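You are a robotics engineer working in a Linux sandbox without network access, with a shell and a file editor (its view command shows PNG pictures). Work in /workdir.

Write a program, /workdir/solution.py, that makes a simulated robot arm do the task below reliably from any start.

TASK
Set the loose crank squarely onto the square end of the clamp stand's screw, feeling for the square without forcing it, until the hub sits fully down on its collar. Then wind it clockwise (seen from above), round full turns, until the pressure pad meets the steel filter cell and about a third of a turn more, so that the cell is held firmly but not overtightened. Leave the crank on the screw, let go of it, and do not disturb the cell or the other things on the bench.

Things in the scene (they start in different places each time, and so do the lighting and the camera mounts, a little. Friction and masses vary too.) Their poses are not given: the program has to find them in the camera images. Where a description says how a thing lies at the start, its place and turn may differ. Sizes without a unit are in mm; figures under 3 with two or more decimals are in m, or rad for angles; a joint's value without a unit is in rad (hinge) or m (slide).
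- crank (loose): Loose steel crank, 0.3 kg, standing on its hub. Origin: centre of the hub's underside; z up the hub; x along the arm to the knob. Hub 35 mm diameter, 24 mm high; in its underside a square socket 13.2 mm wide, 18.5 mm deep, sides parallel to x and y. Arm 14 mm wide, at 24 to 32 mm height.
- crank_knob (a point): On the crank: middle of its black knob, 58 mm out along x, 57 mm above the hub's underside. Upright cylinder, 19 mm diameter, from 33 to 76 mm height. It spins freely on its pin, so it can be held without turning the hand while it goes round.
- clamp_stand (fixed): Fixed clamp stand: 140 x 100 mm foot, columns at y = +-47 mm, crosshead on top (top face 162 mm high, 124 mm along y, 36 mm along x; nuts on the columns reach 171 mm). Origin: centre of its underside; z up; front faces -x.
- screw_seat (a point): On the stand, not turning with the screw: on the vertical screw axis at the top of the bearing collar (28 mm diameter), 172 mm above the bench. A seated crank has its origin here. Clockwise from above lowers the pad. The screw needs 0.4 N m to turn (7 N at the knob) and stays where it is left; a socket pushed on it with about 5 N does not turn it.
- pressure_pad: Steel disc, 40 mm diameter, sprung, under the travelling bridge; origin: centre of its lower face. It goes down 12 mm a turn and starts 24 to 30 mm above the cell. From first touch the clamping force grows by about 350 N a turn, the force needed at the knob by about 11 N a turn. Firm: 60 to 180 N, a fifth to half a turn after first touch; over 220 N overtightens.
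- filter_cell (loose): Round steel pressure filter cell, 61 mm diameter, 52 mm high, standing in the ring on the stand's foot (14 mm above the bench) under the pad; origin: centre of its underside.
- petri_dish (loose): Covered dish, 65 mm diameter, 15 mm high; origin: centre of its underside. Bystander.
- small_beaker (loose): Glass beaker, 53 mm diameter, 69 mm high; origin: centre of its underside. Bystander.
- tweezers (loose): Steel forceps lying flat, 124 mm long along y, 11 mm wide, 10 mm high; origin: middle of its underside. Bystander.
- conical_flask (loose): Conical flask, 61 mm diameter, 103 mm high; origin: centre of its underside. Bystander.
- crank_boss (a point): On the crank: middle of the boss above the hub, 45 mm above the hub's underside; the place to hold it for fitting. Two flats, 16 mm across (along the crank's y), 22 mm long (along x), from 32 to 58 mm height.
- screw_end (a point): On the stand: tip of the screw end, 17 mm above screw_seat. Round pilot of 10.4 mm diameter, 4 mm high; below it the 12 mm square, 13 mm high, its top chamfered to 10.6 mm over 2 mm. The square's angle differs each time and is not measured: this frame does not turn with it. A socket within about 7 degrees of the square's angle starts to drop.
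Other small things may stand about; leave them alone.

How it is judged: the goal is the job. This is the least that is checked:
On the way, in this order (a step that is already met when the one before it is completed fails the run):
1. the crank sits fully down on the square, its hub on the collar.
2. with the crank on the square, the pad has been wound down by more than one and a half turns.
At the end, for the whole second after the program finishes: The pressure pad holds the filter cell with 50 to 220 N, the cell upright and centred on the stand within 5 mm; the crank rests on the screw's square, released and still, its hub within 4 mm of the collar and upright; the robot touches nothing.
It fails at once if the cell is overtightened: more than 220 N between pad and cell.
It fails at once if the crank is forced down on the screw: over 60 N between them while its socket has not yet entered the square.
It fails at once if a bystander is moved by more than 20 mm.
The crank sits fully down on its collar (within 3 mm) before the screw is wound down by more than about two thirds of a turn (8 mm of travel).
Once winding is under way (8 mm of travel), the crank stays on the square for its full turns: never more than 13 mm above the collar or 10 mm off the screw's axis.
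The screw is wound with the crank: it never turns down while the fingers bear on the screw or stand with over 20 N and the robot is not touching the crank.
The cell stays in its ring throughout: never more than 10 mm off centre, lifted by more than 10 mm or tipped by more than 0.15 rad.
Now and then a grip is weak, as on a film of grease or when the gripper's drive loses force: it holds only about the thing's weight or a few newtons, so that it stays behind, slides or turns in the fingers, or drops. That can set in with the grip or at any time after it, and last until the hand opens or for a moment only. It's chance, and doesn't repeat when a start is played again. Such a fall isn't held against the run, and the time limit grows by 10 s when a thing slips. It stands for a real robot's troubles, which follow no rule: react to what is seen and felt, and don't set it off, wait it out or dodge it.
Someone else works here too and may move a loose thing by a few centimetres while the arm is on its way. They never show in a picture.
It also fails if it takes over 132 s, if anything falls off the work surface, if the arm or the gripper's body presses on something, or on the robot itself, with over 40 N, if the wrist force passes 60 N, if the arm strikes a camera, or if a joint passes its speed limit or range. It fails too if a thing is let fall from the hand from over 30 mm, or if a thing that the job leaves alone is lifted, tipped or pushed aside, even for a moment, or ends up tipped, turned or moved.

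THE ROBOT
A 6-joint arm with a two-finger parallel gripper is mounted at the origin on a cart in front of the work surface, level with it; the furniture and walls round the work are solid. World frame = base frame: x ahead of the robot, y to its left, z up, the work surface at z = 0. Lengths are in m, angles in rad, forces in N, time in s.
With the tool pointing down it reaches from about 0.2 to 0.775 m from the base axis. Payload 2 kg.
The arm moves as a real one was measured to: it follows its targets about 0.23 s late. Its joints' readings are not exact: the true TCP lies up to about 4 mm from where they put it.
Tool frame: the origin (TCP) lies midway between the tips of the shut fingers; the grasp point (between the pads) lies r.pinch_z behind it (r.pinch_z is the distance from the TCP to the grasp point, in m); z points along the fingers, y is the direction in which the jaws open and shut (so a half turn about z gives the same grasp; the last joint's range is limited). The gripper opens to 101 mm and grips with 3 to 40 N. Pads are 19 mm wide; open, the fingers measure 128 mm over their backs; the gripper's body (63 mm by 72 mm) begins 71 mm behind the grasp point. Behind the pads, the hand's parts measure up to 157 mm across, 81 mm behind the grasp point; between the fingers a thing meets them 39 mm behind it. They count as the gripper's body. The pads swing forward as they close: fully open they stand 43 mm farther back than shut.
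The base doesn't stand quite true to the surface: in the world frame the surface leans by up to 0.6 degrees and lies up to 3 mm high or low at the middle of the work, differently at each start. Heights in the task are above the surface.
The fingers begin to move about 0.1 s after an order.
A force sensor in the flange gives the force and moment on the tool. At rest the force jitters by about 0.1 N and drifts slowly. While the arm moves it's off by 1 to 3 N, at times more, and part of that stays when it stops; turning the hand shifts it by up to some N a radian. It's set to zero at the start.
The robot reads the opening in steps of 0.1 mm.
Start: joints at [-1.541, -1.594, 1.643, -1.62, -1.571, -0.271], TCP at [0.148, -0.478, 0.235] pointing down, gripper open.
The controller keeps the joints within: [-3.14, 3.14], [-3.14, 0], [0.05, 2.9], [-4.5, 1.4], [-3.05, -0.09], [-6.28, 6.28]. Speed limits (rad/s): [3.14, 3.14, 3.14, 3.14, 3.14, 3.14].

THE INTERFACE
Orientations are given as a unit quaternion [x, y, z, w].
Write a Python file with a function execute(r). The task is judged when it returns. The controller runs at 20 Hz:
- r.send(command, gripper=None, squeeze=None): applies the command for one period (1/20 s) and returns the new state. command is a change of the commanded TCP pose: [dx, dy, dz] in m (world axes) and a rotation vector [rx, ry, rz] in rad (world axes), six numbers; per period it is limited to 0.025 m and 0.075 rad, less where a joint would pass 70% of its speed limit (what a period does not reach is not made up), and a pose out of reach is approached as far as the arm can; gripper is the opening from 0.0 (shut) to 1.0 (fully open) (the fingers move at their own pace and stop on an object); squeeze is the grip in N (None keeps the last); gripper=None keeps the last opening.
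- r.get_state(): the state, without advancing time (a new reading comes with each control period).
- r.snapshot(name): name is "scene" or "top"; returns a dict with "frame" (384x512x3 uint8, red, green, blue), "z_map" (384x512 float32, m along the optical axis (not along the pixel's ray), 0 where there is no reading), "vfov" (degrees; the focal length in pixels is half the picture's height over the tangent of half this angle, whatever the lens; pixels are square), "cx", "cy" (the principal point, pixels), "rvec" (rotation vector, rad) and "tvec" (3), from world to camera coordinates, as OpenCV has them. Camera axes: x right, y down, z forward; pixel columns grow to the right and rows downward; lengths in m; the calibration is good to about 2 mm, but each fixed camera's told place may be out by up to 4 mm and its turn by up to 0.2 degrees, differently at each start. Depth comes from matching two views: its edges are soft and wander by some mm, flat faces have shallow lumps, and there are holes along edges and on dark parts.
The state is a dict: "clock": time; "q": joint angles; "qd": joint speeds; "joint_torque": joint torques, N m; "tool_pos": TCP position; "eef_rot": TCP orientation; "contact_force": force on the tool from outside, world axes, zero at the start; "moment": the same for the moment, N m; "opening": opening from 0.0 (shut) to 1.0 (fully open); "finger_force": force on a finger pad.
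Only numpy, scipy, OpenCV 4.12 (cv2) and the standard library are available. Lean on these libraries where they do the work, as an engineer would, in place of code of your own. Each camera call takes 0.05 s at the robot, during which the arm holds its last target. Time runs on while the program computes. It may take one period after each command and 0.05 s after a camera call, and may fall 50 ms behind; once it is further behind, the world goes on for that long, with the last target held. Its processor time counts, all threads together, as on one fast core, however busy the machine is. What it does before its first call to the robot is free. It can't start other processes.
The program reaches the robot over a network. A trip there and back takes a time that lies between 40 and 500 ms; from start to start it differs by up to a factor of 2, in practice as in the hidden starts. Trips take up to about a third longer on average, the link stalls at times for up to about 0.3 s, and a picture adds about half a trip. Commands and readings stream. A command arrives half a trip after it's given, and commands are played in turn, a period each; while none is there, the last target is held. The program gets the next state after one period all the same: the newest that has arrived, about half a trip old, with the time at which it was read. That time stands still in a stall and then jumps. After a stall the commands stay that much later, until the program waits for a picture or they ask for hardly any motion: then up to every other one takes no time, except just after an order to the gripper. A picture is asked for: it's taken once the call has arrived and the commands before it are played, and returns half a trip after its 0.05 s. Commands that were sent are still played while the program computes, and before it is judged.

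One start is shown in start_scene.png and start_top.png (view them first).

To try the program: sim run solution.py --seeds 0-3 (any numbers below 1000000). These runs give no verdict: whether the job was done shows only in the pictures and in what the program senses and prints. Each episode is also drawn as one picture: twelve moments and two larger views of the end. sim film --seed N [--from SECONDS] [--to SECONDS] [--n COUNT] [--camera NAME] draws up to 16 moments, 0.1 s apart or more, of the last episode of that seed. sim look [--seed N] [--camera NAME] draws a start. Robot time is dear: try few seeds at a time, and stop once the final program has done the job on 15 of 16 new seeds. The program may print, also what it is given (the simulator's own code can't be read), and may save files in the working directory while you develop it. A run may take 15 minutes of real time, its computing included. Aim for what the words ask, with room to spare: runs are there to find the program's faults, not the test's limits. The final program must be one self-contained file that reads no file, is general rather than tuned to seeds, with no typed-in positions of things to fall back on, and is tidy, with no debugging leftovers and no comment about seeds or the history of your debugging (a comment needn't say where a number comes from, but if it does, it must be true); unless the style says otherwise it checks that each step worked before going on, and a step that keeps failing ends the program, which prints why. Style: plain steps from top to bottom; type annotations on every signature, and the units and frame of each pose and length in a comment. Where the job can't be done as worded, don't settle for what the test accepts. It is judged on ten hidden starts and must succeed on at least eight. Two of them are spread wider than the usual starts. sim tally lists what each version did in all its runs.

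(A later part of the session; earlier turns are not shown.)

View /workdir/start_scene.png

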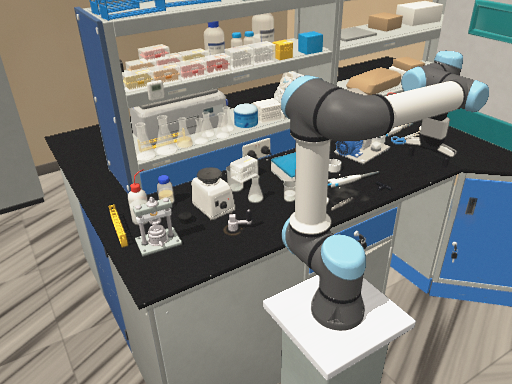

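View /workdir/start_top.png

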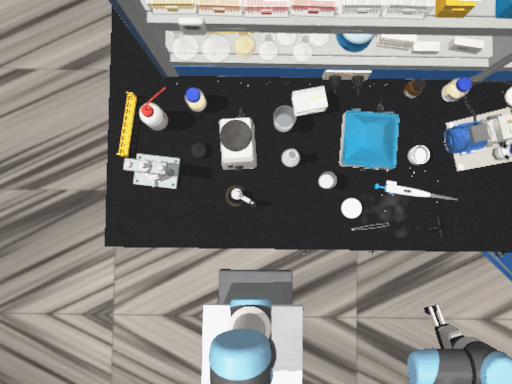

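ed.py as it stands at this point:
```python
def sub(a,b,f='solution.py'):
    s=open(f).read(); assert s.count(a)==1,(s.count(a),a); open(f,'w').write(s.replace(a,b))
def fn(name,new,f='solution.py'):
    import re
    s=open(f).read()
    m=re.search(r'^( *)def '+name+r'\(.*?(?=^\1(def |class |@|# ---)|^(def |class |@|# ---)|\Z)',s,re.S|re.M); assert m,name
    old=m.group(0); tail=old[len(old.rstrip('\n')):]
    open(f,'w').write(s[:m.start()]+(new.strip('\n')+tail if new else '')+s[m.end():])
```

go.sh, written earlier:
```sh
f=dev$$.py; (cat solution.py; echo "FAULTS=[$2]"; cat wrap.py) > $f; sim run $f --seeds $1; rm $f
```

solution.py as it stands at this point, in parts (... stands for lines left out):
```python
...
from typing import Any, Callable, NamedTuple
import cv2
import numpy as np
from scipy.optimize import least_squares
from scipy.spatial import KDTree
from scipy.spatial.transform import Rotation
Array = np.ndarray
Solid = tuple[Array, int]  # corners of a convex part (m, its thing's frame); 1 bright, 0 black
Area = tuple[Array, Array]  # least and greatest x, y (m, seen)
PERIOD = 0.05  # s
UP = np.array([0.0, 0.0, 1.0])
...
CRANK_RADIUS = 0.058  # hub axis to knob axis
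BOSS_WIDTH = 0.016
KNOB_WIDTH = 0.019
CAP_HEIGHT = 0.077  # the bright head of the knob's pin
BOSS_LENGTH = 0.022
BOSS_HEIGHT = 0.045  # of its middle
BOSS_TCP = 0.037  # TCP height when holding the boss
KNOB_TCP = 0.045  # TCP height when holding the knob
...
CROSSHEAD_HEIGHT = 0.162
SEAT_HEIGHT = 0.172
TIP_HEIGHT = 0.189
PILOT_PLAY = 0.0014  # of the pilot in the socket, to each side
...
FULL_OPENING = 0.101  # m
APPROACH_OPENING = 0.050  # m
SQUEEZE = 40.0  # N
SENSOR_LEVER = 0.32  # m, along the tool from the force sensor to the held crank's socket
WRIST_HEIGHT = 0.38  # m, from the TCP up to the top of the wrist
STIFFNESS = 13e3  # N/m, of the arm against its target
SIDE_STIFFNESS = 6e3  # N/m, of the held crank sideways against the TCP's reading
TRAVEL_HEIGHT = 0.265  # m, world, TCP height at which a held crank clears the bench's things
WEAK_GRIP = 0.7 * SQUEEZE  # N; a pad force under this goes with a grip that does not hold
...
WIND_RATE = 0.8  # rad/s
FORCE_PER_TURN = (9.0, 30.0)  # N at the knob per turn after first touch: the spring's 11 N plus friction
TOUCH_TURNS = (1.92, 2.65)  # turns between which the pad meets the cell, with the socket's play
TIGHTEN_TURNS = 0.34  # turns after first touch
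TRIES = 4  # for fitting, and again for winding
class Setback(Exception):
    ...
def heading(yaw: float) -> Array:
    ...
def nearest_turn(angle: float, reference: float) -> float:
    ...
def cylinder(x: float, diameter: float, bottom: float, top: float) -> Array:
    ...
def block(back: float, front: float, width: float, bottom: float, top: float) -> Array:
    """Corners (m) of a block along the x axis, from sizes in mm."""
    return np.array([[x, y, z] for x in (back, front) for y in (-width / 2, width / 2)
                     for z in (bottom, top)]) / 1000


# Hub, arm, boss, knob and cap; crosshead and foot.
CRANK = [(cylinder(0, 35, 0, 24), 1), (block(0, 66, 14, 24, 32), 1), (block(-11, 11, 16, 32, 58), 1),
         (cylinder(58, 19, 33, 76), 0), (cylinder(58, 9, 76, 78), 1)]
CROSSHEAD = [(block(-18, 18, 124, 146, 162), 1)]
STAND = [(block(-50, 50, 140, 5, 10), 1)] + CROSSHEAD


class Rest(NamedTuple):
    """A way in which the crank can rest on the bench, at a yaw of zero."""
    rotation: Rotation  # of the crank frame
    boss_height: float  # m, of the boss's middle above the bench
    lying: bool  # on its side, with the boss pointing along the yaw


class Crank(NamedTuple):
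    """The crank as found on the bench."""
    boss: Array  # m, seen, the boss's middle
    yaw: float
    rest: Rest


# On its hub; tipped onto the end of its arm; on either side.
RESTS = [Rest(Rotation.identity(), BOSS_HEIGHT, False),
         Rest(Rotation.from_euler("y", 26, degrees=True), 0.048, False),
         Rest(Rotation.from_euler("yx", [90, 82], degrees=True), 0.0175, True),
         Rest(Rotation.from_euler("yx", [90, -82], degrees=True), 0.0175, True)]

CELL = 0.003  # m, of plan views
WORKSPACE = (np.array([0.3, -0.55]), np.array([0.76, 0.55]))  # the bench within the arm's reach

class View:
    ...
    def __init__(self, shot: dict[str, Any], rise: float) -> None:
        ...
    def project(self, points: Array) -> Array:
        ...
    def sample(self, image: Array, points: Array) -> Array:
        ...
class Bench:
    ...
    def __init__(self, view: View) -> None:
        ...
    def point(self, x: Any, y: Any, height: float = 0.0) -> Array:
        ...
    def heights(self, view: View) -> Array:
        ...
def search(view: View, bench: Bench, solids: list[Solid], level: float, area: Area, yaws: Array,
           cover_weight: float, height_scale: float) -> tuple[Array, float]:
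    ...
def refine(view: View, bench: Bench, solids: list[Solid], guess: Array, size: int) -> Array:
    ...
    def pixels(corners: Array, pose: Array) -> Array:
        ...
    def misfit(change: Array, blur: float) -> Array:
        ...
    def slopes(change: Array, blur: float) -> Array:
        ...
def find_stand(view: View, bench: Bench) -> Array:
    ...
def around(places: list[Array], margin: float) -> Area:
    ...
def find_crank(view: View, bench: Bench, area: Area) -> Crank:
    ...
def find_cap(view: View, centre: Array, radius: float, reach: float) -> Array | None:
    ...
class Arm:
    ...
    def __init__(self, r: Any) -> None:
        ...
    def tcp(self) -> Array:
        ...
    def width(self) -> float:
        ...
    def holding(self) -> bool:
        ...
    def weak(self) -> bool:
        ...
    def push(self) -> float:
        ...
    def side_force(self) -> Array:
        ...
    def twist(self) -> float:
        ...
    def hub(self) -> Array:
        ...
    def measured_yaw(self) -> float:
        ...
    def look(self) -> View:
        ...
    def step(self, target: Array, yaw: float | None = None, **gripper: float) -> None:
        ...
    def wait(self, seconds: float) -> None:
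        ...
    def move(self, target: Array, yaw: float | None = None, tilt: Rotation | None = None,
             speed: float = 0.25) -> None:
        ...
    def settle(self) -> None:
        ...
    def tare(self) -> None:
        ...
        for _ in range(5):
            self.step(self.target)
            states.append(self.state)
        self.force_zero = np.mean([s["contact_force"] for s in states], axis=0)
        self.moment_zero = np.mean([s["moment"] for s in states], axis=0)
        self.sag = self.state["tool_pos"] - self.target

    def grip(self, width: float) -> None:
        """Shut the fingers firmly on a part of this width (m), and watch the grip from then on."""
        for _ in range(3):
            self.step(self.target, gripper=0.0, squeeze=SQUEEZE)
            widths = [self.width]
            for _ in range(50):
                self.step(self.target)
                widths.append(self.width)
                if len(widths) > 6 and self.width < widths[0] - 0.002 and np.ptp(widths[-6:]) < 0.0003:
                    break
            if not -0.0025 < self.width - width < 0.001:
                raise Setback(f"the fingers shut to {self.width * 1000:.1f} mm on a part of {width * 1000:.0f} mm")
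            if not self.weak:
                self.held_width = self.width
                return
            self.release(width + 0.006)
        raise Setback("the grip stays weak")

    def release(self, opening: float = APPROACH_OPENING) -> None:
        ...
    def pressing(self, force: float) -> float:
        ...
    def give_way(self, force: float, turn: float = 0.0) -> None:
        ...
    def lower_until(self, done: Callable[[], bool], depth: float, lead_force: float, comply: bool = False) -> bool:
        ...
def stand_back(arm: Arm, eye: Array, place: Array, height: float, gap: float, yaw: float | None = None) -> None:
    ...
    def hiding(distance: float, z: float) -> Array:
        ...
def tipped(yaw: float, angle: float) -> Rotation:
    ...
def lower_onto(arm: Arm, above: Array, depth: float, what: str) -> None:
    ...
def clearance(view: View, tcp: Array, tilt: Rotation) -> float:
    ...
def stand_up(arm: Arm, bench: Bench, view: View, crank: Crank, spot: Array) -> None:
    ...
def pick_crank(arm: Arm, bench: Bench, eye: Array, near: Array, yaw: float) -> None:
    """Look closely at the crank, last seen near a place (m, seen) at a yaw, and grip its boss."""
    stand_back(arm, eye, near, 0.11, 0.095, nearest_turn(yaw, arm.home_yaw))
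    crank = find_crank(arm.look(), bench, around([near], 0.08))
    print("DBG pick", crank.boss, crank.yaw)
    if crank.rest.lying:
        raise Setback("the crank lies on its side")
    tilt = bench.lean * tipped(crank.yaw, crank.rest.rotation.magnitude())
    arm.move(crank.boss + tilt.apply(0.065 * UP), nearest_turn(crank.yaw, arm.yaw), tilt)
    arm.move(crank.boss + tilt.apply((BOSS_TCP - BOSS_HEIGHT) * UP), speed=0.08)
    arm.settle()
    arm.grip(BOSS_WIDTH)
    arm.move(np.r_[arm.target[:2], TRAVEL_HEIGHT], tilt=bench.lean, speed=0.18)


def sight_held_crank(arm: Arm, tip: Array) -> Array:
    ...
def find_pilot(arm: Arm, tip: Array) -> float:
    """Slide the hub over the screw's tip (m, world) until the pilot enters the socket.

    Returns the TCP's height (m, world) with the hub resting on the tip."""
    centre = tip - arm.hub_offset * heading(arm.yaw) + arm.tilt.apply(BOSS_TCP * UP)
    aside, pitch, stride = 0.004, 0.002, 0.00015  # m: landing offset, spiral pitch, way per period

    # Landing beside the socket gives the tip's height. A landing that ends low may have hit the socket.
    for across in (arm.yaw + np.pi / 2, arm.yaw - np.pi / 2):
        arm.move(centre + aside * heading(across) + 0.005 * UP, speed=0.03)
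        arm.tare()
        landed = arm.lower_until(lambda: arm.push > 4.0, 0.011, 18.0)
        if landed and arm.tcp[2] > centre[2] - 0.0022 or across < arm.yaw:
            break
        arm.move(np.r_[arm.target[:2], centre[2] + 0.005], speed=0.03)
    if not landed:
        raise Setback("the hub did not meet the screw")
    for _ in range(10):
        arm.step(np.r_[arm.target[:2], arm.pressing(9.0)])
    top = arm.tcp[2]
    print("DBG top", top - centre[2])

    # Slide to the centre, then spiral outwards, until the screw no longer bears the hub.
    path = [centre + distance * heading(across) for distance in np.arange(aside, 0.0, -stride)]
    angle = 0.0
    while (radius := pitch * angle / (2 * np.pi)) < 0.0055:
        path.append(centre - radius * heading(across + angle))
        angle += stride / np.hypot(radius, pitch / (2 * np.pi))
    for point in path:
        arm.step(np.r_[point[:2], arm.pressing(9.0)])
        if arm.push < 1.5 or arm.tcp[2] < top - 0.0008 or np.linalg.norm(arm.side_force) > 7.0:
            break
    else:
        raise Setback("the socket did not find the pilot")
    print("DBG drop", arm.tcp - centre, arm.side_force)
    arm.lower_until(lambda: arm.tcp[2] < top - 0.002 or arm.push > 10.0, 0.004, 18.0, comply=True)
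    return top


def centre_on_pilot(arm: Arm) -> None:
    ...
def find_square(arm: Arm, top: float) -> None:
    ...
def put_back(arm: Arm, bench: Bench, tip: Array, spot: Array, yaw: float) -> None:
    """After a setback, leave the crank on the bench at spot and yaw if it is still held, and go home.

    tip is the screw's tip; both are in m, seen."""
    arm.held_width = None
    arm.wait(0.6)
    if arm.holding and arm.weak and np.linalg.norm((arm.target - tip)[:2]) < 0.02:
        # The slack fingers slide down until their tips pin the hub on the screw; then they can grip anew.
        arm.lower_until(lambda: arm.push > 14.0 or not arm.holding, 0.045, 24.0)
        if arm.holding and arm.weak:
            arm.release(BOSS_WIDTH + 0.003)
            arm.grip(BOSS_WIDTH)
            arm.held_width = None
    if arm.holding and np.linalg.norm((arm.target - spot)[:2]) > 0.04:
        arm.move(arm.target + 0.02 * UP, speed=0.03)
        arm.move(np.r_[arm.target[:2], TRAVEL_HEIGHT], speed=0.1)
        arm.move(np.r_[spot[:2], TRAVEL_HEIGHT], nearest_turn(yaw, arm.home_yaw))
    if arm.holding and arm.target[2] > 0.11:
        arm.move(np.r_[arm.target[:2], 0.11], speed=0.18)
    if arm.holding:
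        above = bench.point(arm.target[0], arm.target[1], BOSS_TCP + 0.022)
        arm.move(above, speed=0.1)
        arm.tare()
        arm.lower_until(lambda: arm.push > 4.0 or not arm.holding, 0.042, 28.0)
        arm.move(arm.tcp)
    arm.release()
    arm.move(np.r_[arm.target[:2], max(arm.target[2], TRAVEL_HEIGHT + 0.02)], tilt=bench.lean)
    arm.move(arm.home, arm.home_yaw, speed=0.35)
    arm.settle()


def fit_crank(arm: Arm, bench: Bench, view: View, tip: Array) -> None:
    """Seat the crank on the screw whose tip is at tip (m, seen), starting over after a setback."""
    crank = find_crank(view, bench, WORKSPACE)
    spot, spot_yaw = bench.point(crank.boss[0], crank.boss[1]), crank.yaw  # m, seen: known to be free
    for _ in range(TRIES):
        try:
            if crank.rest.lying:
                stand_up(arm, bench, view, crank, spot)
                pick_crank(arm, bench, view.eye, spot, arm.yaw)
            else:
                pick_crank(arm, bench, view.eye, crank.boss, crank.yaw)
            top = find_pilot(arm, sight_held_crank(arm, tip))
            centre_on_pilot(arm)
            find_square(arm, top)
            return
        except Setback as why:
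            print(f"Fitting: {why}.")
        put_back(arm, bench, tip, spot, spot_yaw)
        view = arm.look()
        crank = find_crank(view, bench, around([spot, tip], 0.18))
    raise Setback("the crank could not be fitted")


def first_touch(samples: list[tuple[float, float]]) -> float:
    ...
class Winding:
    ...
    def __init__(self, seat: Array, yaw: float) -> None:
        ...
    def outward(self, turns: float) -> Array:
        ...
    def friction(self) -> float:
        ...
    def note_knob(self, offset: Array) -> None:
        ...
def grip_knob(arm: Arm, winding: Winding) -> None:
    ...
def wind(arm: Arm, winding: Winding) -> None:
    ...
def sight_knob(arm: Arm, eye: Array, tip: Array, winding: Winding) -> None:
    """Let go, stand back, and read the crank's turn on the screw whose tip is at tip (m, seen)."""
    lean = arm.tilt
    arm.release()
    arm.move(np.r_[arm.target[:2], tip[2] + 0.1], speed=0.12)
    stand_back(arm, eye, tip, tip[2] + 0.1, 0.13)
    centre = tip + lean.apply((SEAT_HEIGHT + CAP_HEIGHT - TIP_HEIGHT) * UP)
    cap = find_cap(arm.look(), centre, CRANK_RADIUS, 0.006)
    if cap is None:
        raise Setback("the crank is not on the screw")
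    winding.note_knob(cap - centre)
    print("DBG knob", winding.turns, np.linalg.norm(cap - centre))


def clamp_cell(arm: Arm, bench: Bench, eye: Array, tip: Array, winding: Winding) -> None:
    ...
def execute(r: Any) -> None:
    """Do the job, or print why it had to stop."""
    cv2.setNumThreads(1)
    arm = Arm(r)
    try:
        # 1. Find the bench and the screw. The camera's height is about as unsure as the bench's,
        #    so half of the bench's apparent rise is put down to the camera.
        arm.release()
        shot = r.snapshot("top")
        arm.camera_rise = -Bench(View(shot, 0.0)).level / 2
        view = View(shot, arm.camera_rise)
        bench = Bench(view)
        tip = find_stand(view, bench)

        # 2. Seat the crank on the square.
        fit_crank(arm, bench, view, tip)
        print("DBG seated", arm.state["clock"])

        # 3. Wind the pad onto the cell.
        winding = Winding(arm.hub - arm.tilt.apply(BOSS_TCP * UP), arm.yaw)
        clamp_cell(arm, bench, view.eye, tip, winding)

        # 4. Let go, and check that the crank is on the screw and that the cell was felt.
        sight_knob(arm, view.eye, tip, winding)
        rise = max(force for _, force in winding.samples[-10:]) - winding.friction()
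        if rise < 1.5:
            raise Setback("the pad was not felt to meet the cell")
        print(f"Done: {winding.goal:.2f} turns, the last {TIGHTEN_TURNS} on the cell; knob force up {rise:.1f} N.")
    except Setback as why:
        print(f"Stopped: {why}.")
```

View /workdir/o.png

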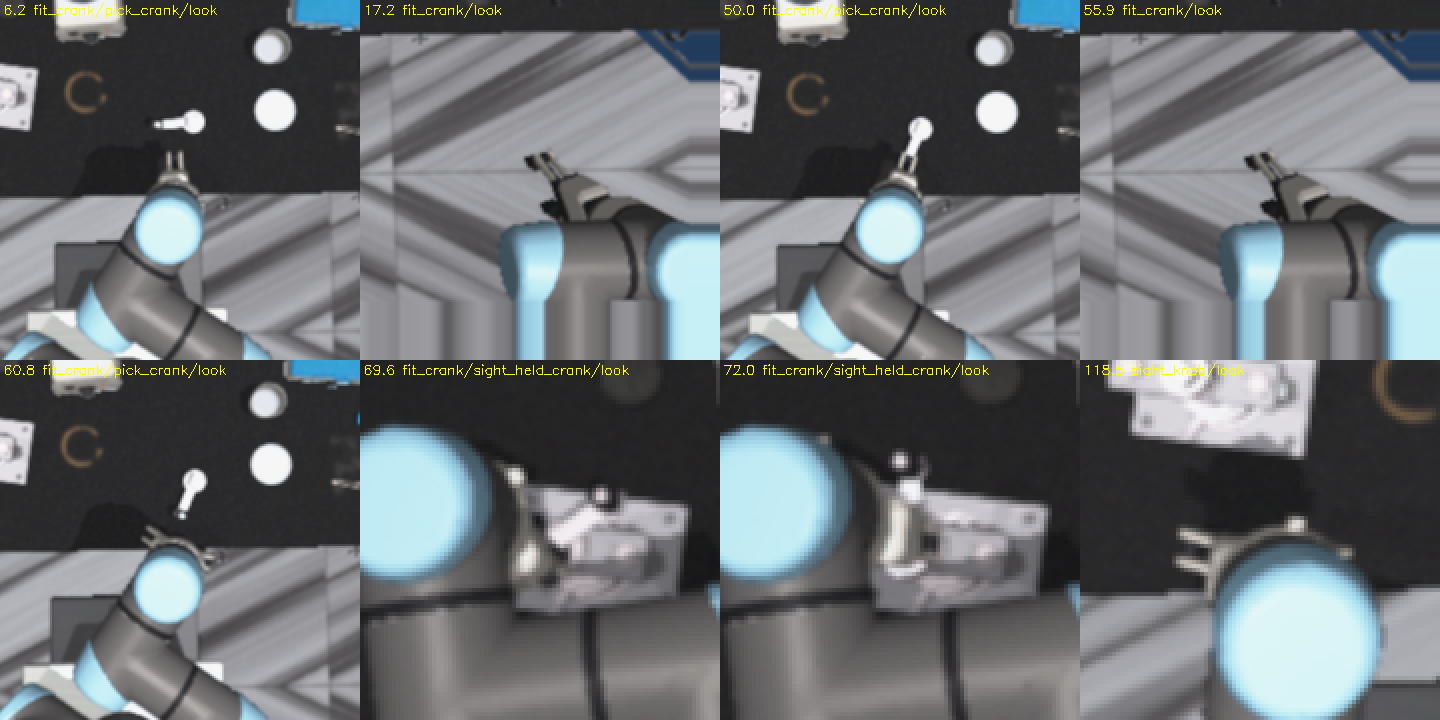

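```bash
cd /workdir; python3 - <<'E'
from ed import *
sub("spot, arm.yaw)","spot, arm.yaw + np.pi / 2)")
sub("tip[2] + 0.1, 0.13)","tip[2] + 0.1, 0.15)")
sub('''    def grip(self, width: float) -> None:
        """Shut the fingers firmly on a part of this width (m), and watch the grip from then on."""''','''    def grip(self, width: float, reopen: float = APPROACH_OPENING) -> None:
        """Shut the fingers on a part of this width (m), and watch the grip from then on.

        If the grip is weak, open to reopen (m) and try again."""''')
sub('''                if len(widths) > 6 and self.width < widths[0] - 0.002 and np.ptp(widths[-6:]) < 0.0003:
''','''                shut = self.width < widths[0] - 0.0015 and self.state["finger_force"] > 1.0
                if shut and len(widths) > 6 and np.ptp(widths[-6:]) < 0.0003:
''')
sub("self.release(width + 0.006)","self.release(reopen)")
sub("            arm.grip(BOSS_WIDTH)\n            arm.held","            arm.grip(BOSS_WIDTH, reopen=BOSS_WIDTH + 0.004)\n            arm.held")
E
sh go.sh 3 "['sight_held_crank/move',15,dict(squeeze=3)]" &
python3 - <<'E'
s=open('solution.py').read()
s=s.replace('''    crank = find_crank(view, bench, WORKSPACE)
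''','''    crank = find_crank(view, bench, WORKSPACE)
    arm.move(crank.boss+.12*UP,nearest_turn(crank.yaw,arm.yaw));arm.move(crank.boss-.008*UP,speed=.08);arm.settle();arm.grip(BOSS_WIDTH)
    arm.move(arm.target+.014*UP);arm.move(arm.target,tilt=tipped(crank.yaw,.45));arm.tare();arm.lower_until(lambda:arm.push>4,.02,20);arm.release()
    arm.move(arm.target+.2*UP,tilt=bench.lean);arm.move(arm.home,arm.home_yaw);arm.settle();view=arm.look()
    crank = find_crank(view, bench, WORKSPACE);print(crank.rest.boss_height)
''').replace('''        print("DBG seated", arm.state["clock"])''','        return')
open('e4.py','w').write(s)
E
sim run e4.py --seeds 0; wait
```

```text
seed 0: ran (47.02 s, 1.18 s of it while the program computed)
  peaks (forces smoothed over 0.04 s; joint_speed as a share of its limit): {'wrist_N': 24.23, 'joint_speed': 0.58}
  printed:
    DBG match 0.085
    DBG match 0.104
    0.045
    DBG match 0.078
    DBG pick [ 0.48067826 -0.07698878  0.04684977] 0.7831069080298444
    DBG sight [-9.23487056e-05  7.51425406e-05 -8.03000964e-04 -7.30129396e-04] [ 0.00015453 -0.00056161 -0.00067463] [-4.80662258e-04 -1.01194751e-04 -1.16118346e-04 -6.81040096e-05
      2.86447047e-04  2.37653960e-04]
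    DBG top 0.000869059670700556
    DBG drop [0.0003329  0.00129037 0.00055095] [ 0.36810231 -0.08463363  0.        ]
    DBG centre [ 0.00076917 -0.00069067] [-0.19066702 -4.60756883] [4.95690828 1.09125855]
    DBG square 0.2610000000000002
    DBG seat 0.016883940037774464
seed 0 drawn, picture: /workdir/pics/film_34_0.png
1 run
seed 3: ran (89.93 s, 1.38 s of it while the program computed)
  peaks (forces smoothed over 0.04 s; joint_speed as a share of its limit): {'wrist_N': 20.5, 'joint_speed': 0.61}; upsets: ['crank was moved 25 mm at 3.4 s']
  printed:
    DBG match 0.107
    DBG match 0.104
    DBG pick [ 0.4757 -0.135   0.0456] 1.2645010546052033
    FAULT ['sight_held_crank/move', -1, {'squeeze': 3}] 11.1083
    Fitting: the grip gave way.
    DBG match 0.127
    DBG match 0.111
    DBG pick [ 0.4852 -0.1631  0.0457] 1.2878561755209643
    DBG sight [-0.002  -0.0084 -0.0005 -0.0065] [-0.0046 -0.0055  0.0042] [-0.0011  0.0006 -0.     -0.0004  0.0002  0.001 ]
    DBG top 0.002019734116094296
    DBG drop [0.0002 0.0012 0.0016] [-0.1112 -0.447   0.    ]
    DBG centre [ 0.0002 -0.0006] [-0.9075 -4.2421] [2.8991 0.5349]
    DBG square 0.7649999999999991
    DBG seat 0.016855830211414624
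    DBG seated 60.75
    DBG wound 2.5104146031910886 2.51000000000001 [-0.0021 -0.0005  0.0456] [ 2.4537 14.0444] 8.296332255085524
    DBG knob 2.463337358383701 0.057542259100698746
    Done: 2.51 turns, the last 0.34 on the cell; knob force up 5.7 N.
    weak (11.4, 4.510520920157433) (20.9, 4.1102321818470955)
    data/run_226869172_2111.pkl
seed 3 drawn, picture: /workdir/pics/film_33_3.png
1 run
```

```bash
cd /workdir; sed -i '/print("DBG/d' solution.py; python3 - <<'E'
from ed import *
sub('''# On its hub; tipped onto the end of its arm; on either side.
''','''# On its hub, or on either side.
''')
sub('''         Rest(Rotation.from_euler("y", 26, degrees=True), 0.048, False),
''','')
sub('''    tilt = bench.lean * tipped(crank.yaw, crank.rest.rotation.magnitude())
    arm.move(crank.boss + tilt.apply(0.065 * UP), nearest_turn(crank.yaw, arm.yaw), tilt)
    arm.move(crank.boss + tilt.apply((BOSS_TCP - BOSS_HEIGHT) * UP), speed=0.08)
''','''    arm.move(crank.boss + 0.065 * UP, nearest_turn(crank.yaw, arm.yaw), bench.lean)
    arm.move(crank.boss + (BOSS_TCP - BOSS_HEIGHT) * UP, speed=0.08)
''')
sub("TRAVEL_HEIGHT], tilt=bench.lean, speed=0.18)","TRAVEL_HEIGHT], speed=0.18)")
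sub("+ 0.005 * UP, speed=0.03)","+ 0.006 * UP, speed=0.03)")
sub("centre[2] + 0.005]","centre[2] + 0.006]")
sub("4.0, 0.011, 18.0","4.0, 0.012, 18.0")
E
cat -n solution.py | sed -n '1,110p;215,800p'; python3 -m pyflakes solution.py; awk 'length>120' solution.py
```

```text
     1	"""Fit the loose crank on the clamp stand's screw and wind the pad onto the filter cell.
     2	
     3	Lengths are in m, angles in rad, forces in N and times in s, unless a comment says otherwise.
     4	Frames:
     5	  world  the base frame as the arm's readings have it;
     6	  seen   the base frame as the top camera has it, some mm off the world frame;
     7	  crank  origin under the hub, z up the hub, x to the knob;
     8	  stand  origin under the foot, z up, y along the crosshead.
     9	A yaw is a turn about z, anticlockwise from above.
    10	"""
    11	from typing import Any, Callable, NamedTuple
    12	
    13	import cv2
    14	import numpy as np
    15	from scipy.optimize import least_squares
    16	from scipy.spatial import KDTree
    17	from scipy.spatial.transform import Rotation
    18	
    19	Array = np.ndarray
    20	Solid = tuple[Array, int]  # corners of a convex part (m, its thing's frame); 1 bright, 0 black
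    21	Area = tuple[Array, Array]  # least and greatest x, y (m, seen)
    22	
    23	PERIOD = 0.05  # s
    24	UP = np.array([0.0, 0.0, 1.0])
    25	
    26	# Crank frame, m.
    27	CRANK_RADIUS = 0.058  # hub axis to knob axis
    28	BOSS_WIDTH = 0.016
    29	KNOB_WIDTH = 0.019
    30	CAP_HEIGHT = 0.077  # the bright head of the knob's pin
    31	BOSS_LENGTH = 0.022
    32	BOSS_HEIGHT = 0.045  # of its middle
    33	BOSS_TCP = 0.037  # TCP height when holding the boss
    34	KNOB_TCP = 0.045  # TCP height when holding the knob
    35	
    36	# Stand frame, m.
    37	CROSSHEAD_HEIGHT = 0.162
    38	SEAT_HEIGHT = 0.172
    39	TIP_HEIGHT = 0.189
    40	PILOT_PLAY = 0.0014  # of the pilot in the socket, to each side
    41	
    42	# The hand.
    43	FULL_OPENING = 0.101  # m
    44	APPROACH_OPENING = 0.050  # m
    45	SQUEEZE = 40.0  # N
    46	SENSOR_LEVER = 0.32  # m, along the tool from the force sensor to the held crank's socket
    47	WRIST_HEIGHT = 0.38  # m, from the TCP up to the top of the wrist
    48	STIFFNESS = 13e3  # N/m, of the arm against its target
    49	SIDE_STIFFNESS = 6e3  # N/m, of the held crank sideways against the TCP's reading
    50	TRAVEL_HEIGHT = 0.265  # m, world, TCP height at which a held crank clears the bench's things
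    51	WEAK_GRIP = 0.7 * SQUEEZE  # N; a pad force under this goes with a grip that does not hold
    52	
    53	# Winding.
    54	WIND_RATE = 0.8  # rad/s
    55	FORCE_PER_TURN = (9.0, 30.0)  # N at the knob per turn after first touch: the spring's 11 N plus friction
    56	TOUCH_TURNS = (1.92, 2.65)  # turns between which the pad meets the cell, with the socket's play
    57	TIGHTEN_TURNS = 0.34  # turns after first touch
    58	
    59	TRIES = 4  # for fitting, and again for winding
    60	
    61	
    62	class Setback(Exception):
    63	    """A step did not work; the message says why."""
    64	
    65	
    66	def heading(yaw: float) -> Array:
    67	    """Level unit vector at a yaw."""
    68	    return np.array([np.cos(yaw), np.sin(yaw), 0.0])
    69	
    70	
    71	def nearest_turn(angle: float, reference: float) -> float:
    72	    """The angle, shifted by whole turns to lie nearest to the reference."""
    73	    return reference + (angle - reference + np.pi) % (2 * np.pi) - np.pi
    74	
    75	
    76	# ---------------------------------------------------------------- seeing
    77	
    78	def cylinder(x: float, diameter: float, bottom: float, top: float) -> Array:
    79	    """Rim points (m) of an upright cylinder on the x axis, from sizes in mm."""
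    80	    angles = np.linspace(0, 2 * np.pi, 24, endpoint=False)
    81	    return np.array([[x + diameter / 2 * np.cos(a), diameter / 2 * np.sin(a), z]
    82	                     for a in angles for z in (bottom, top)]) / 1000
    83	
    84	
    85	def block(back: float, front: float, width: float, bottom: float, top: float) -> Array:
    86	    """Corners (m) of a block along the x axis, from sizes in mm."""
    87	    return np.array([[x, y, z] for x in (back, front) for y in (-width / 2, width / 2)
    88	                     for z in (bottom, top)]) / 1000
    89	
    90	
    91	# Hub, arm, boss, knob and cap; crosshead and foot.
    92	CRANK = [(cylinder(0, 35, 0, 24), 1), (block(0, 66, 14, 24, 32), 1), (block(-11, 11, 16, 32, 58), 1),
    93	         (cylinder(58, 19, 33, 76), 0), (cylinder(58, 9, 76, 78), 1)]
    94	CROSSHEAD = [(block(-18, 18, 124, 146, 162), 1)]
    95	STAND = [(block(-50, 50, 140, 5, 10), 1)] + CROSSHEAD
    96	
    97	
    98	class Rest(NamedTuple):
    99	    """A way in which the crank can rest on the bench, at a yaw of zero."""
   100	    rotation: Rotation  # of the crank frame
   101	    boss_height: float  # m, of the boss's middle above the bench
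   102	    lying: bool  # on its side, with the boss pointing along the yaw
   103	
   104	
   105	class Crank(NamedTuple):
   106	    """The crank as found on the bench."""
   107	    boss: Array  # m, seen, the boss's middle
   108	    yaw: float
   109	    rest: Rest
   110	
   215	    origin = np.round(pixels(middle, guess)) - size // 2
   216	    window = cv2.getRectSubPix(view.cover, (size, size), tuple(origin + (size - 1) / 2))
   217	
   218	    def misfit(change: Array, blur: float) -> Array:
   219	        drawn = np.zeros((size * fine, size * fine), np.uint8)
   220	        for corners, shade in solids:
   221	            points = (pixels(corners, guess + change * unit) - origin + 0.5) * fine - 0.5
   222	            cv2.fillConvexPoly(drawn, cv2.convexHull(np.int32(points * 16)), 255 * shade, cv2.LINE_AA, 4)
   223	        drawn = cv2.resize(drawn, (size, size), interpolation=cv2.INTER_AREA) / 255
   224	        return cv2.GaussianBlur(drawn - window, (0, 0), blur).ravel()
   225	
   226	    def slopes(change: Array, blur: float) -> Array:
   227	        return np.array([misfit(change + d, blur) - misfit(change - d, blur) for d in np.eye(3) / 2]).T
   228	
   229	    change = np.zeros(3)
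   230	    for blur in (1.5, 0.6):
   231	        change = least_squares(misfit, change, slopes, loss="soft_l1", f_scale=0.2, max_nfev=10,
   232	                               args=(blur,)).x
   233	    return guess + change * unit
   234	
   235	
   236	def find_stand(view: View, bench: Bench) -> Array:
   237	    """The screw's tip (m, seen)."""
   238	    guess, mismatch = search(view, bench, CROSSHEAD, CROSSHEAD_HEIGHT, WORKSPACE,
   239	                             np.radians(np.arange(-90, 90, 10)), cover_weight=0, height_scale=0.15)
   240	    if mismatch > 0.11:
   241	        raise Setback("the clamp stand is not in the top picture")
   242	    x, y, _ = refine(view, bench, STAND, guess, 80)
   243	    return bench.point(x, y) + bench.lean.apply(TIP_HEIGHT * UP)
   244	
   245	
   246	def around(places: list[Array], margin: float) -> Area:
   247	    """The part of the workspace within a margin (m) of the places (m, seen)."""
   248	    return (np.maximum(np.min(places, axis=0)[:2] - margin, WORKSPACE[0]),
   249	            np.minimum(np.max(places, axis=0)[:2] + margin, WORKSPACE[1]))
   250	
   251	
   252	def find_crank(view: View, bench: Bench, area: Area) -> Crank:
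   253	    """The crank in an area of the bench, in whichever way of resting matches best."""
   254	    matches = []
   255	    for rest in RESTS:
   256	        solids = [(rest.rotation.apply(corners - BOSS_HEIGHT * UP) + rest.boss_height * UP, shade)
   257	                  for corners, shade in CRANK]
   258	        guess, mismatch = search(view, bench, solids, 0.03, area,
   259	                                 np.radians(np.arange(0, 360, 10)), cover_weight=1, height_scale=0.04)
   260	        if mismatch < (0.23 if rest.lying else 0.28):  # a lying crank looks more like other things
   261	            matches.append((mismatch, guess, solids, rest))
   262	        if mismatch < 0.16 and not rest.lying:
   263	            break
   264	    if not matches:
   265	        raise Setback("the crank is not to be seen resting on the bench")
   266	    _, guess, solids, rest = min(matches, key=lambda match: match[0])
   267	    x, y, yaw = refine(view, bench, solids, guess, 48)
   268	    return Crank(bench.point(x, y, rest.boss_height), yaw, rest)
   269	
   270	
   271	def find_cap(view: View, centre: Array, radius: float, reach: float) -> Array | None:
   272	    """The knob's cap (m, seen), a bright dot in a black ring, within reach (m) of a level circle."""
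   273	    cell = 0.0005  # m
   274	    count = int((radius + reach + 0.01) / cell)
   275	    grid = np.dstack([*np.meshgrid(*[np.arange(-count, count + 1) * cell] * 2), np.zeros((2 * count + 1,) * 2)])
   276	    patch = view.sample(view.grey, centre + grid)
   277	    distance = np.hypot(*np.mgrid[-16:17, -16:17]) * cell
   278	    dot, ring = (cv2.filter2D(patch, -1, np.float32(kernel / kernel.sum()))
   279	                 for kernel in (distance < 0.0035, (distance > 0.006) & (distance < 0.008)))
   280	    score = (dot - ring) / (ring + 30) * (np.abs(np.linalg.norm(grid, axis=2) - radius) < reach)
   281	    peak = np.unravel_index(score.argmax(), score.shape)
   282	    if score[peak] < 0.55:
   283	        return None
   284	    weight = np.maximum(patch - (dot[peak] + ring[peak]) / 2, 0)
   285	    weight *= np.linalg.norm(grid - grid[peak], axis=2) < 0.006
   286	    return centre + np.average(grid.reshape(-1, 3), axis=0, weights=weight.ravel())
   287	
   288	
   289	# ---------------------------------------------------------------- moving
   290	
   291	class Arm:
   292	    """The robot with its commanded pose: TCP (m, world), yaw, and tilt from straight down."""
   293	
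   294	    def __init__(self, r: Any) -> None:
   295	        self.r = r
   296	        self.state = r.get_state()
   297	        self.target = np.array(self.state["tool_pos"])
   298	        self.yaw = self.measured_yaw()
   299	        self.home, self.home_yaw = self.target, self.yaw  # where the arm hides nothing on the bench
   300	        self.camera_rise = 0.0  # m, correction of the top camera's told height
   301	        self.tilt = Rotation.identity()
   302	        self.rotation = Rotation.from_quat(self.state["eef_rot"])
   303	        self.held_width: float | None = None  # m, the opening of a grip that is being watched
   304	        self.hub_offset = 0.0  # m, from the TCP to the held crank's hub axis, along the crank's x
   305	        self.force_zero, self.moment_zero = np.zeros(3), np.zeros(3)
   306	        self.sag = np.zeros(3)  # m, world, reading less target when touching nothing
   307	
   308	    @property
   309	    def tcp(self) -> Array:
   310	        """The TCP's reading (m, world), as the target that would put it there."""
   311	        return self.state["tool_pos"] - self.sag
   312	
   313	    @property
   314	    def width(self) -> float:
   315	        """The opening (m)."""
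   316	        return self.state["opening"] * FULL_OPENING
   317	
   318	    @property
   319	    def holding(self) -> bool:
   320	        """Whether a part of the crank is between the shut fingers."""
   321	        return 0.01 < self.width < 0.04 and self.state["finger_force"] > 1.0
   322	
   323	    @property
   324	    def weak(self) -> bool:
   325	        """Whether the pads press too lightly to hold."""
   326	        return self.state["finger_force"] < WEAK_GRIP
   327	
   328	    @property
   329	    def push(self) -> float:
   330	        """Upward force on the tool (N)."""
   331	        return self.state["contact_force"][2] - self.force_zero[2]
   332	
   333	    @property
   334	    def side_force(self) -> Array:
   335	        """Level force on the held crank (N, world), from the moment, which is far steadier than the force."""
   336	        return np.cross(UP, self.state["moment"] - self.moment_zero) / SENSOR_LEVER
   337	
   338	    @property
   339	    def twist(self) -> float:
   340	        """Anticlockwise moment on the tool (N m)."""
   341	        return self.state["moment"][2] - self.moment_zero[2]
   342	
   343	    @property
   344	    def hub(self) -> Array:
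   345	        """The point of the held crank's hub axis that is level with the TCP (m, world)."""
   346	        return self.tcp + self.hub_offset * heading(self.measured_yaw())
   347	
   348	    def measured_yaw(self) -> float:
   349	        """The yaw's reading."""
   350	        x, y, _ = Rotation.from_quat(self.state["eef_rot"]).apply([1.0, 0.0, 0.0])
   351	        return float(np.arctan2(y, x))
   352	
   353	    def look(self) -> View:
   354	        """Take a picture with the top camera."""
   355	        return View(self.r.snapshot("top"), self.camera_rise)
   356	
   357	    def step(self, target: Array, yaw: float | None = None, **gripper: float) -> None:
   358	        """Command a pose for one period, and watch the grip."""
   359	        self.yaw = self.yaw if yaw is None else yaw
   360	        rotation = self.tilt * Rotation.from_euler("xz", [np.pi, self.yaw])
   361	        self.state = self.r.send(np.r_[target - self.target, (rotation * self.rotation.inv()).as_rotvec()], **gripper)
   362	        self.target, self.rotation = np.array(target), rotation
   363	        if self.held_width is not None and (self.weak or abs(self.width - self.held_width) > 0.003):
   364	            self.held_width = None
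   365	            raise Setback("the grip gave way")
   366	
   367	    def wait(self, seconds: float) -> None:
   368	        """Hold the target."""
   369	        for _ in range(round(seconds / PERIOD)):
   370	            self.step(self.target)
   371	
   372	    def move(self, target: Array, yaw: float | None = None, tilt: Rotation | None = None,
   373	             speed: float = 0.25) -> None:
   374	        """Go smoothly along a straight line to a TCP (m, world), at a mean speed (m/s)."""
   375	        start, start_yaw, start_tilt = self.target, self.yaw, self.tilt
   376	        turn = 0.0 if yaw is None else yaw - start_yaw
   377	        tip = np.zeros(3) if tilt is None else (tilt * start_tilt.inv()).as_rotvec()
   378	        way = np.linalg.norm(target - start)
   379	        swing = way / np.linalg.norm((start + target)[:2] / 2)  # rad, at most, of the base joint
   380	        turning = abs(turn) + np.linalg.norm(tip)
   381	        seconds = max(way / speed, turning / 0.9, (turning + swing) / 1.25, 0.3)
   382	        for share in (1 - np.cos(np.linspace(0, np.pi, int(seconds / PERIOD) + 2)[1:])) / 2:
   383	            self.tilt = Rotation.from_rotvec(share * tip) * start_tilt
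   384	            self.step(start + share * (target - start), start_yaw + share * turn)
   385	
   386	    def settle(self) -> None:
   387	        """Wait in free space for the arm to stop, and make up any motion that the controller cut off."""
   388	        for _ in range(3):
   389	            sent = self.state["clock"]
   390	            for _ in range(50):
   391	                self.step(self.target)
   392	                rotation = Rotation.from_quat(self.state["eef_rot"])
   393	                there = (np.linalg.norm(self.tcp - self.target) < 0.0015
< truncated lines 290-431 >
...(along + 0.015) * UP, 0.035, "the hub")
   536	    arm.move(arm.tcp)
   537	    arm.release()
   538	    arm.move(arm.target + arm.tilt.apply(0.07 * UP), speed=0.12)
   539	    arm.move(arm.target + 0.1 * UP, tilt=Rotation.identity(), speed=0.07)
   540	
   541	
   542	def pick_crank(arm: Arm, bench: Bench, eye: Array, near: Array, yaw: float) -> None:
   543	    """Look closely at the crank, last seen near a place (m, seen) at a yaw, and grip its boss."""
   544	    stand_back(arm, eye, near, 0.11, 0.095, nearest_turn(yaw, arm.home_yaw))
   545	    crank = find_crank(arm.look(), bench, around([near], 0.08))
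   546	    if crank.rest.lying:
   547	        raise Setback("the crank lies on its side")
   548	    arm.move(crank.boss + 0.065 * UP, nearest_turn(crank.yaw, arm.yaw), bench.lean)
   549	    arm.move(crank.boss + (BOSS_TCP - BOSS_HEIGHT) * UP, speed=0.08)
   550	    arm.settle()
   551	    arm.grip(BOSS_WIDTH)
   552	    arm.move(np.r_[arm.target[:2], TRAVEL_HEIGHT], speed=0.18)
   553	
   554	
   555	def sight_held_crank(arm: Arm, tip: Array) -> Array:
   556	    """Carry the crank over the screw's tip (m, seen) and look at its cap at two yaws.
   557	
   558	    Sets the hub's offset in the hand and returns the tip (m, world)."""
   559	    hover = tip + (BOSS_TCP + 0.012) * UP
   560	    # Unknowns: seen less world in x and y, and the hub's offset. The grip, aimed by the camera, ties
   561	    # them together loosely; the pictures give the rest.
   562	    terms, errors = [0.5 * np.r_[heading(arm.yaw)[:2], 1.0], [0.0, 0.0, 0.15]], [0.0, 0.0]
   563	    yaws = np.arctan2(tip[1], tip[0]) + np.array([-1.4, -0.5, -0.95])  # the wrist hides the others
   564	    arm.move(np.r_[hover[:2], TRAVEL_HEIGHT], yaws[0])
   565	    sightings = 0
   566	    for yaw in yaws:
   567	        arm.move(hover, yaw, speed=0.08)
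   568	        arm.settle()
   569	        expected = hover + arm.tilt.apply(CRANK_RADIUS * heading(yaw) + (CAP_HEIGHT - BOSS_TCP) * UP)
   570	        cap = find_cap(arm.look(), expected, 0.0, 0.018)
   571	        if cap is not None:
   572	            terms.extend(np.c_[np.eye(2), heading(yaw)[:2]])
   573	            errors.extend((cap - expected)[:2])
   574	            sightings += 1
   575	        if sightings == 2:
   576	            break
   577	    unknowns = np.linalg.lstsq(terms, errors)[0]
   578	    if sightings == 0 or np.abs(np.array(terms) @ unknowns - errors).max() > 0.003:
   579	        raise Setback("the knob of the held crank is not where it should be")
   580	    arm.hub_offset = unknowns[2]
   581	    return tip - np.r_[unknowns[:2], 0.0]
   582	
   583	
   584	def find_pilot(arm: Arm, tip: Array) -> float:
   585	    """Slide the hub over the screw's tip (m, world) until the pilot enters the socket.
   586	
   587	    Returns the TCP's height (m, world) with the hub resting on the tip."""
   588	    centre = tip - arm.hub_offset * heading(arm.yaw) + arm.tilt.apply(BOSS_TCP * UP)
   589	    aside, pitch, stride = 0.004, 0.002, 0.00015  # m: landing offset, spiral pitch, way per period
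   590	
   591	    # Landing beside the socket gives the tip's height. A landing that ends low may have hit the socket.
   592	    for across in (arm.yaw + np.pi / 2, arm.yaw - np.pi / 2):
   593	        arm.move(centre + aside * heading(across) + 0.006 * UP, speed=0.03)
   594	        arm.tare()
   595	        landed = arm.lower_until(lambda: arm.push > 4.0, 0.012, 18.0)
   596	        if landed and arm.tcp[2] > centre[2] - 0.0022 or across < arm.yaw:
   597	            break
   598	        arm.move(np.r_[arm.target[:2], centre[2] + 0.006], speed=0.03)
   599	    if not landed:
   600	        raise Setback("the hub did not meet the screw")
   601	    for _ in range(10):
   602	        arm.step(np.r_[arm.target[:2], arm.pressing(9.0)])
   603	    top = arm.tcp[2]
   604	
   605	    # Slide to the centre, then spiral outwards, until the screw no longer bears the hub.
   606	    path = [centre + distance * heading(across) for distance in np.arange(aside, 0.0, -stride)]
   607	    angle = 0.0
   608	    while (radius := pitch * angle / (2 * np.pi)) < 0.0055:
   609	        path.append(centre - radius * heading(across + angle))
   610	        angle += stride / np.hypot(radius, pitch / (2 * np.pi))
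   611	    for point in path:
   612	        arm.step(np.r_[point[:2], arm.pressing(9.0)])
   613	        if arm.push < 1.5 or arm.tcp[2] < top - 0.0008 or np.linalg.norm(arm.side_force) > 7.0:
   614	            break
   615	    else:
   616	        raise Setback("the socket did not find the pilot")
   617	    arm.lower_until(lambda: arm.tcp[2] < top - 0.002 or arm.push > 10.0, 0.004, 18.0, comply=True)
   618	    return top
   619	
   620	
   621	def centre_on_pilot(arm: Arm) -> None:
   622	    """Run the socket's walls once round the pilot, and stop in the middle of the play."""
   623	    start, places, forces = arm.target, [], []
   624	    axes = np.array([heading(arm.yaw), heading(arm.yaw + np.pi / 2)])
   625	    for i in range(58):
   626	        arm.step(start + 0.0022 * min(i / 6, 1.0) * heading(2 * np.pi * i / 40))
   627	        places.append(axes @ (arm.tcp - start + arm.side_force / SIDE_STIFFNESS))
   628	        forces.append(axes @ arm.side_force)
   629	    forces = np.array(forces)
   630	    on_wall = np.abs(forces) > np.maximum(0.7 * np.abs(forces[:, ::-1]), 0.8)
   631	    if not on_wall.any(axis=0).all():
   632	        raise Setback("the pilot is not in the socket")
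   633	    middle = np.average(places + PILOT_PLAY * np.sign(forces), axis=0, weights=on_wall * np.abs(forces))
   634	    arm.move(start + middle @ axes)
   635	
   636	
   637	def find_square(arm: Arm, top: float) -> None:
   638	    """Turn the crank, pressing lightly, until it drops over the square; then lower it onto the collar."""
   639	    arm.lower_until(lambda: arm.push > 3.0 or arm.tcp[2] < top - 0.007, 0.008, 12.0)
   640	    start = arm.yaw
   641	    while arm.tcp[2] > top - 0.0068:
   642	        if start - arm.yaw > 2.2:
   643	            raise Setback("the socket did not find the square")
   644	        arm.give_way(8.0, -PERIOD * (0.22 if arm.push > 2.5 else 0.03))
   645	    arm.lower_until(lambda: arm.push > 14.0, 0.016, 28.0, comply=True)
   646	    if abs(top - arm.tcp[2] - (TIP_HEIGHT - SEAT_HEIGHT)) > 0.002:
   647	        raise Setback("the hub did not come down on the collar")
   648	    for _ in range(12):
   649	        arm.give_way(4.0)
   650	
   651	
   652	def put_back(arm: Arm, bench: Bench, tip: Array, spot: Array, yaw: float) -> None:
   653	    """After a setback, leave the crank on the bench at spot and yaw if it is still held, and go home.
   654	
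   655	    tip is the screw's tip; both are in m, seen."""
   656	    arm.held_width = None
   657	    arm.wait(0.6)
   658	    if arm.holding and arm.weak and np.linalg.norm((arm.target - tip)[:2]) < 0.02:
   659	        # The slack fingers slide down until their tips pin the hub on the screw; then they can grip anew.
   660	        arm.lower_until(lambda: arm.push > 14.0 or not arm.holding, 0.045, 24.0)
   661	        if arm.holding and arm.weak:
   662	            arm.release(BOSS_WIDTH + 0.003)
   663	            arm.grip(BOSS_WIDTH, reopen=BOSS_WIDTH + 0.004)
   664	            arm.held_width = None
   665	    if arm.holding and np.linalg.norm((arm.target - spot)[:2]) > 0.04:
   666	        arm.move(arm.target + 0.02 * UP, speed=0.03)
   667	        arm.move(np.r_[arm.target[:2], TRAVEL_HEIGHT], speed=0.1)
   668	        arm.move(np.r_[spot[:2], TRAVEL_HEIGHT], nearest_turn(yaw, arm.home_yaw))
   669	    if arm.holding and arm.target[2] > 0.11:
   670	        arm.move(np.r_[arm.target[:2], 0.11], speed=0.18)
   671	    if arm.holding:
   672	        above = bench.point(arm.target[0], arm.target[1], BOSS_TCP + 0.022)
   673	        arm.move(above, speed=0.1)
   674	        arm.tare()
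   675	        arm.lower_until(lambda: arm.push > 4.0 or not arm.holding, 0.042, 28.0)
   676	        arm.move(arm.tcp)
   677	    arm.release()
   678	    arm.move(np.r_[arm.target[:2], max(arm.target[2], TRAVEL_HEIGHT + 0.02)], tilt=bench.lean)
   679	    arm.move(arm.home, arm.home_yaw, speed=0.35)
   680	    arm.settle()
   681	
   682	
   683	def fit_crank(arm: Arm, bench: Bench, view: View, tip: Array) -> None:
   684	    """Seat the crank on the screw whose tip is at tip (m, seen), starting over after a setback."""
   685	    crank = find_crank(view, bench, WORKSPACE)
   686	    spot, spot_yaw = bench.point(crank.boss[0], crank.boss[1]), crank.yaw  # m, seen: known to be free
   687	    for _ in range(TRIES):
   688	        try:
   689	            if crank.rest.lying:
   690	                stand_up(arm, bench, view, crank, spot)
   691	                pick_crank(arm, bench, view.eye, spot, arm.yaw + np.pi / 2)
   692	            else:
   693	                pick_crank(arm, bench, view.eye, crank.boss, crank.yaw)
   694	            top = find_pilot(arm, sight_held_crank(arm, tip))
   695	            centre_on_pilot(arm)
   696	            find_square(arm, top)
   697	            return
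   698	        except Setback as why:
   699	            print(f"Fitting: {why}.")
   700	        put_back(arm, bench, tip, spot, spot_yaw)
   701	        view = arm.look()
   702	        crank = find_crank(view, bench, around([spot, tip], 0.18))
   703	    raise Setback("the crank could not be fitted")
   704	
   705	
   706	def first_touch(samples: list[tuple[float, float]]) -> float:
   707	    """Turns at which the force at the knob began to rise, from samples of (turns, force in N)."""
   708	    turns, forces = np.array(samples).T
   709	    phase = 2 * np.pi * turns
   710	    # Friction, and sensor errors that repeat with every turn.
   711	    terms = np.c_[np.ones(len(turns)), np.cos(phase), np.sin(phase), np.cos(2 * phase), np.sin(2 * phase)]
   712	    touches = np.arange(TOUCH_TURNS[1], TOUCH_TURNS[0], -0.01)
   713	    curves = np.c_[forces, np.maximum(turns[:, None] - touches, 0.0)]
   714	    curves -= terms @ np.linalg.lstsq(terms, curves)[0]
   715	    rise, ramps = curves[:, :1], curves[:, 1:]
   716	    slopes = np.clip((rise * ramps).sum(axis=0) / ((ramps ** 2).sum(axis=0) + 1e-9), *FORCE_PER_TURN)
   717	    cost = ((rise - slopes * ramps) ** 2).sum(axis=0) + 1e-3 * (slopes - np.mean(FORCE_PER_TURN)) ** 2
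   718	    return float(touches[np.argmin(cost)])
   719	
   720	
   721	class Winding:
   722	    """The seated crank and how far it has been wound."""
   723	
   724	    def __init__(self, seat: Array, yaw: float) -> None:
   725	        self.seat = seat  # m, world, the crank's origin
   726	        self.start_yaw = yaw
   727	        self.turns = 0.0  # clockwise
   728	        self.goal = TOUCH_TURNS[1] + TIGHTEN_TURNS  # turns, until the first touch is felt
   729	        self.samples: list[tuple[float, float]] = []  # turns, and force at the knob (N)
   730	
   731	    def outward(self, turns: float) -> Array:
   732	        """The crank's x axis (world) after so many turns."""
   733	        return heading(self.start_yaw - 2 * np.pi * turns)
   734	
   735	    def friction(self) -> float:
   736	        """The force at the knob (N) while the pad runs free."""
   737	        return float(np.median([force for _, force in self.samples]))
   738	
   739	    def note_knob(self, offset: Array) -> None:
   740	        """Update the turns from the knob's offset from the screw's axis (m, world)."""
   741	        swept = self.start_yaw - np.arctan2(offset[1], offset[0])
   742	        self.turns = nearest_turn(swept, 2 * np.pi * self.turns) / (2 * np.pi)
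   743	
   744	
   745	def grip_knob(arm: Arm, winding: Winding) -> None:
   746	    """Bring the open fingers round the knob, from the boss or from above, and shut them."""
   747	    knob = winding.seat + arm.tilt.apply(KNOB_TCP * UP + CRANK_RADIUS * winding.outward(winding.turns))
   748	    arm.move(knob, speed=0.08)
   749	    arm.tare()
   750	    arm.grip(KNOB_WIDTH)
   751	
   752	
   753	def wind(arm: Arm, winding: Winding) -> None:
   754	    """Take the held knob round, following the crank's circle by feel, until the cell is clamped."""
   755	    centre = winding.seat + arm.tilt.apply(KNOB_TCP * UP)
   756	    first = turns = winding.turns
   757	    rate, slack = 0.0, 0  # rad/s; periods in a row without the screw's drag
   758	    while turns < winding.goal:
   759	        braking = np.sqrt(6 * np.pi * (winding.goal - turns)) + 0.02
   760	        rate = min(rate + 1.5 * PERIOD, WIND_RATE, braking)
   761	        turns += rate * PERIOD / (2 * np.pi)
   762	        arm.step(centre + arm.tilt.apply(CRANK_RADIUS * winding.outward(turns)))
   763	        winding.note_knob(arm.tcp - centre)
   764	        outward = winding.outward(winding.turns)
   765	        radial, drag = arm.side_force @ outward, arm.side_force @ np.cross(UP, outward)
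   766	        # Ease the radial force, and keep the hub lightly down on its collar.
   767	        centre = centre + 1e-4 * PERIOD * (radial * outward + 0.3 * (arm.push - 2.0) * UP)
   768	        if abs(radial) > 15.0 or drag > 25.0:
   769	            raise Setback("the crank binds")
   770	        if winding.turns > first + 0.11:  # the socket's play is taken up
   771	            winding.samples.append((winding.turns, drag))
   772	            slack = slack + 1 if drag < max(0.55 * winding.friction(), 2.0) else 0
   773	            if slack > 3:
   774	                raise Setback("the knob does not drive the screw")
   775	            if winding.turns > TOUCH_TURNS[0]:
   776	                winding.goal = first_touch(winding.samples) + TIGHTEN_TURNS
   777	    arm.wait(0.3)
   778	    # Take the strain off, so that the crank does not spring back when it is let go.
   779	    arm.move(centre + arm.tilt.apply(CRANK_RADIUS * winding.outward(turns - 0.02)), speed=0.02)
   780	
   781	
   782	def sight_knob(arm: Arm, eye: Array, tip: Array, winding: Winding) -> None:
   783	    """Let go, stand back, and read the crank's turn on the screw whose tip is at tip (m, seen)."""
   784	    lean = arm.tilt
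   785	    arm.release()
   786	    arm.move(np.r_[arm.target[:2], tip[2] + 0.1], speed=0.12)
   787	    stand_back(arm, eye, tip, tip[2] + 0.1, 0.15)
   788	    centre = tip + lean.apply((SEAT_HEIGHT + CAP_HEIGHT - TIP_HEIGHT) * UP)
   789	    cap = find_cap(arm.look(), centre, CRANK_RADIUS, 0.006)
   790	    if cap is None:
   791	        raise Setback("the crank is not on the screw")
   792	    winding.note_knob(cap - centre)
   793	
   794	
   795	def clamp_cell(arm: Arm, bench: Bench, eye: Array, tip: Array, winding: Winding) -> None:
   796	    """Wind until the cell is clamped, gripping the knob anew after a setback; eye and tip in m, seen."""
   797	    for _ in range(TRIES):
   798	        try:
   799	            arm.release()
   800	            grip_knob(arm, winding)
```

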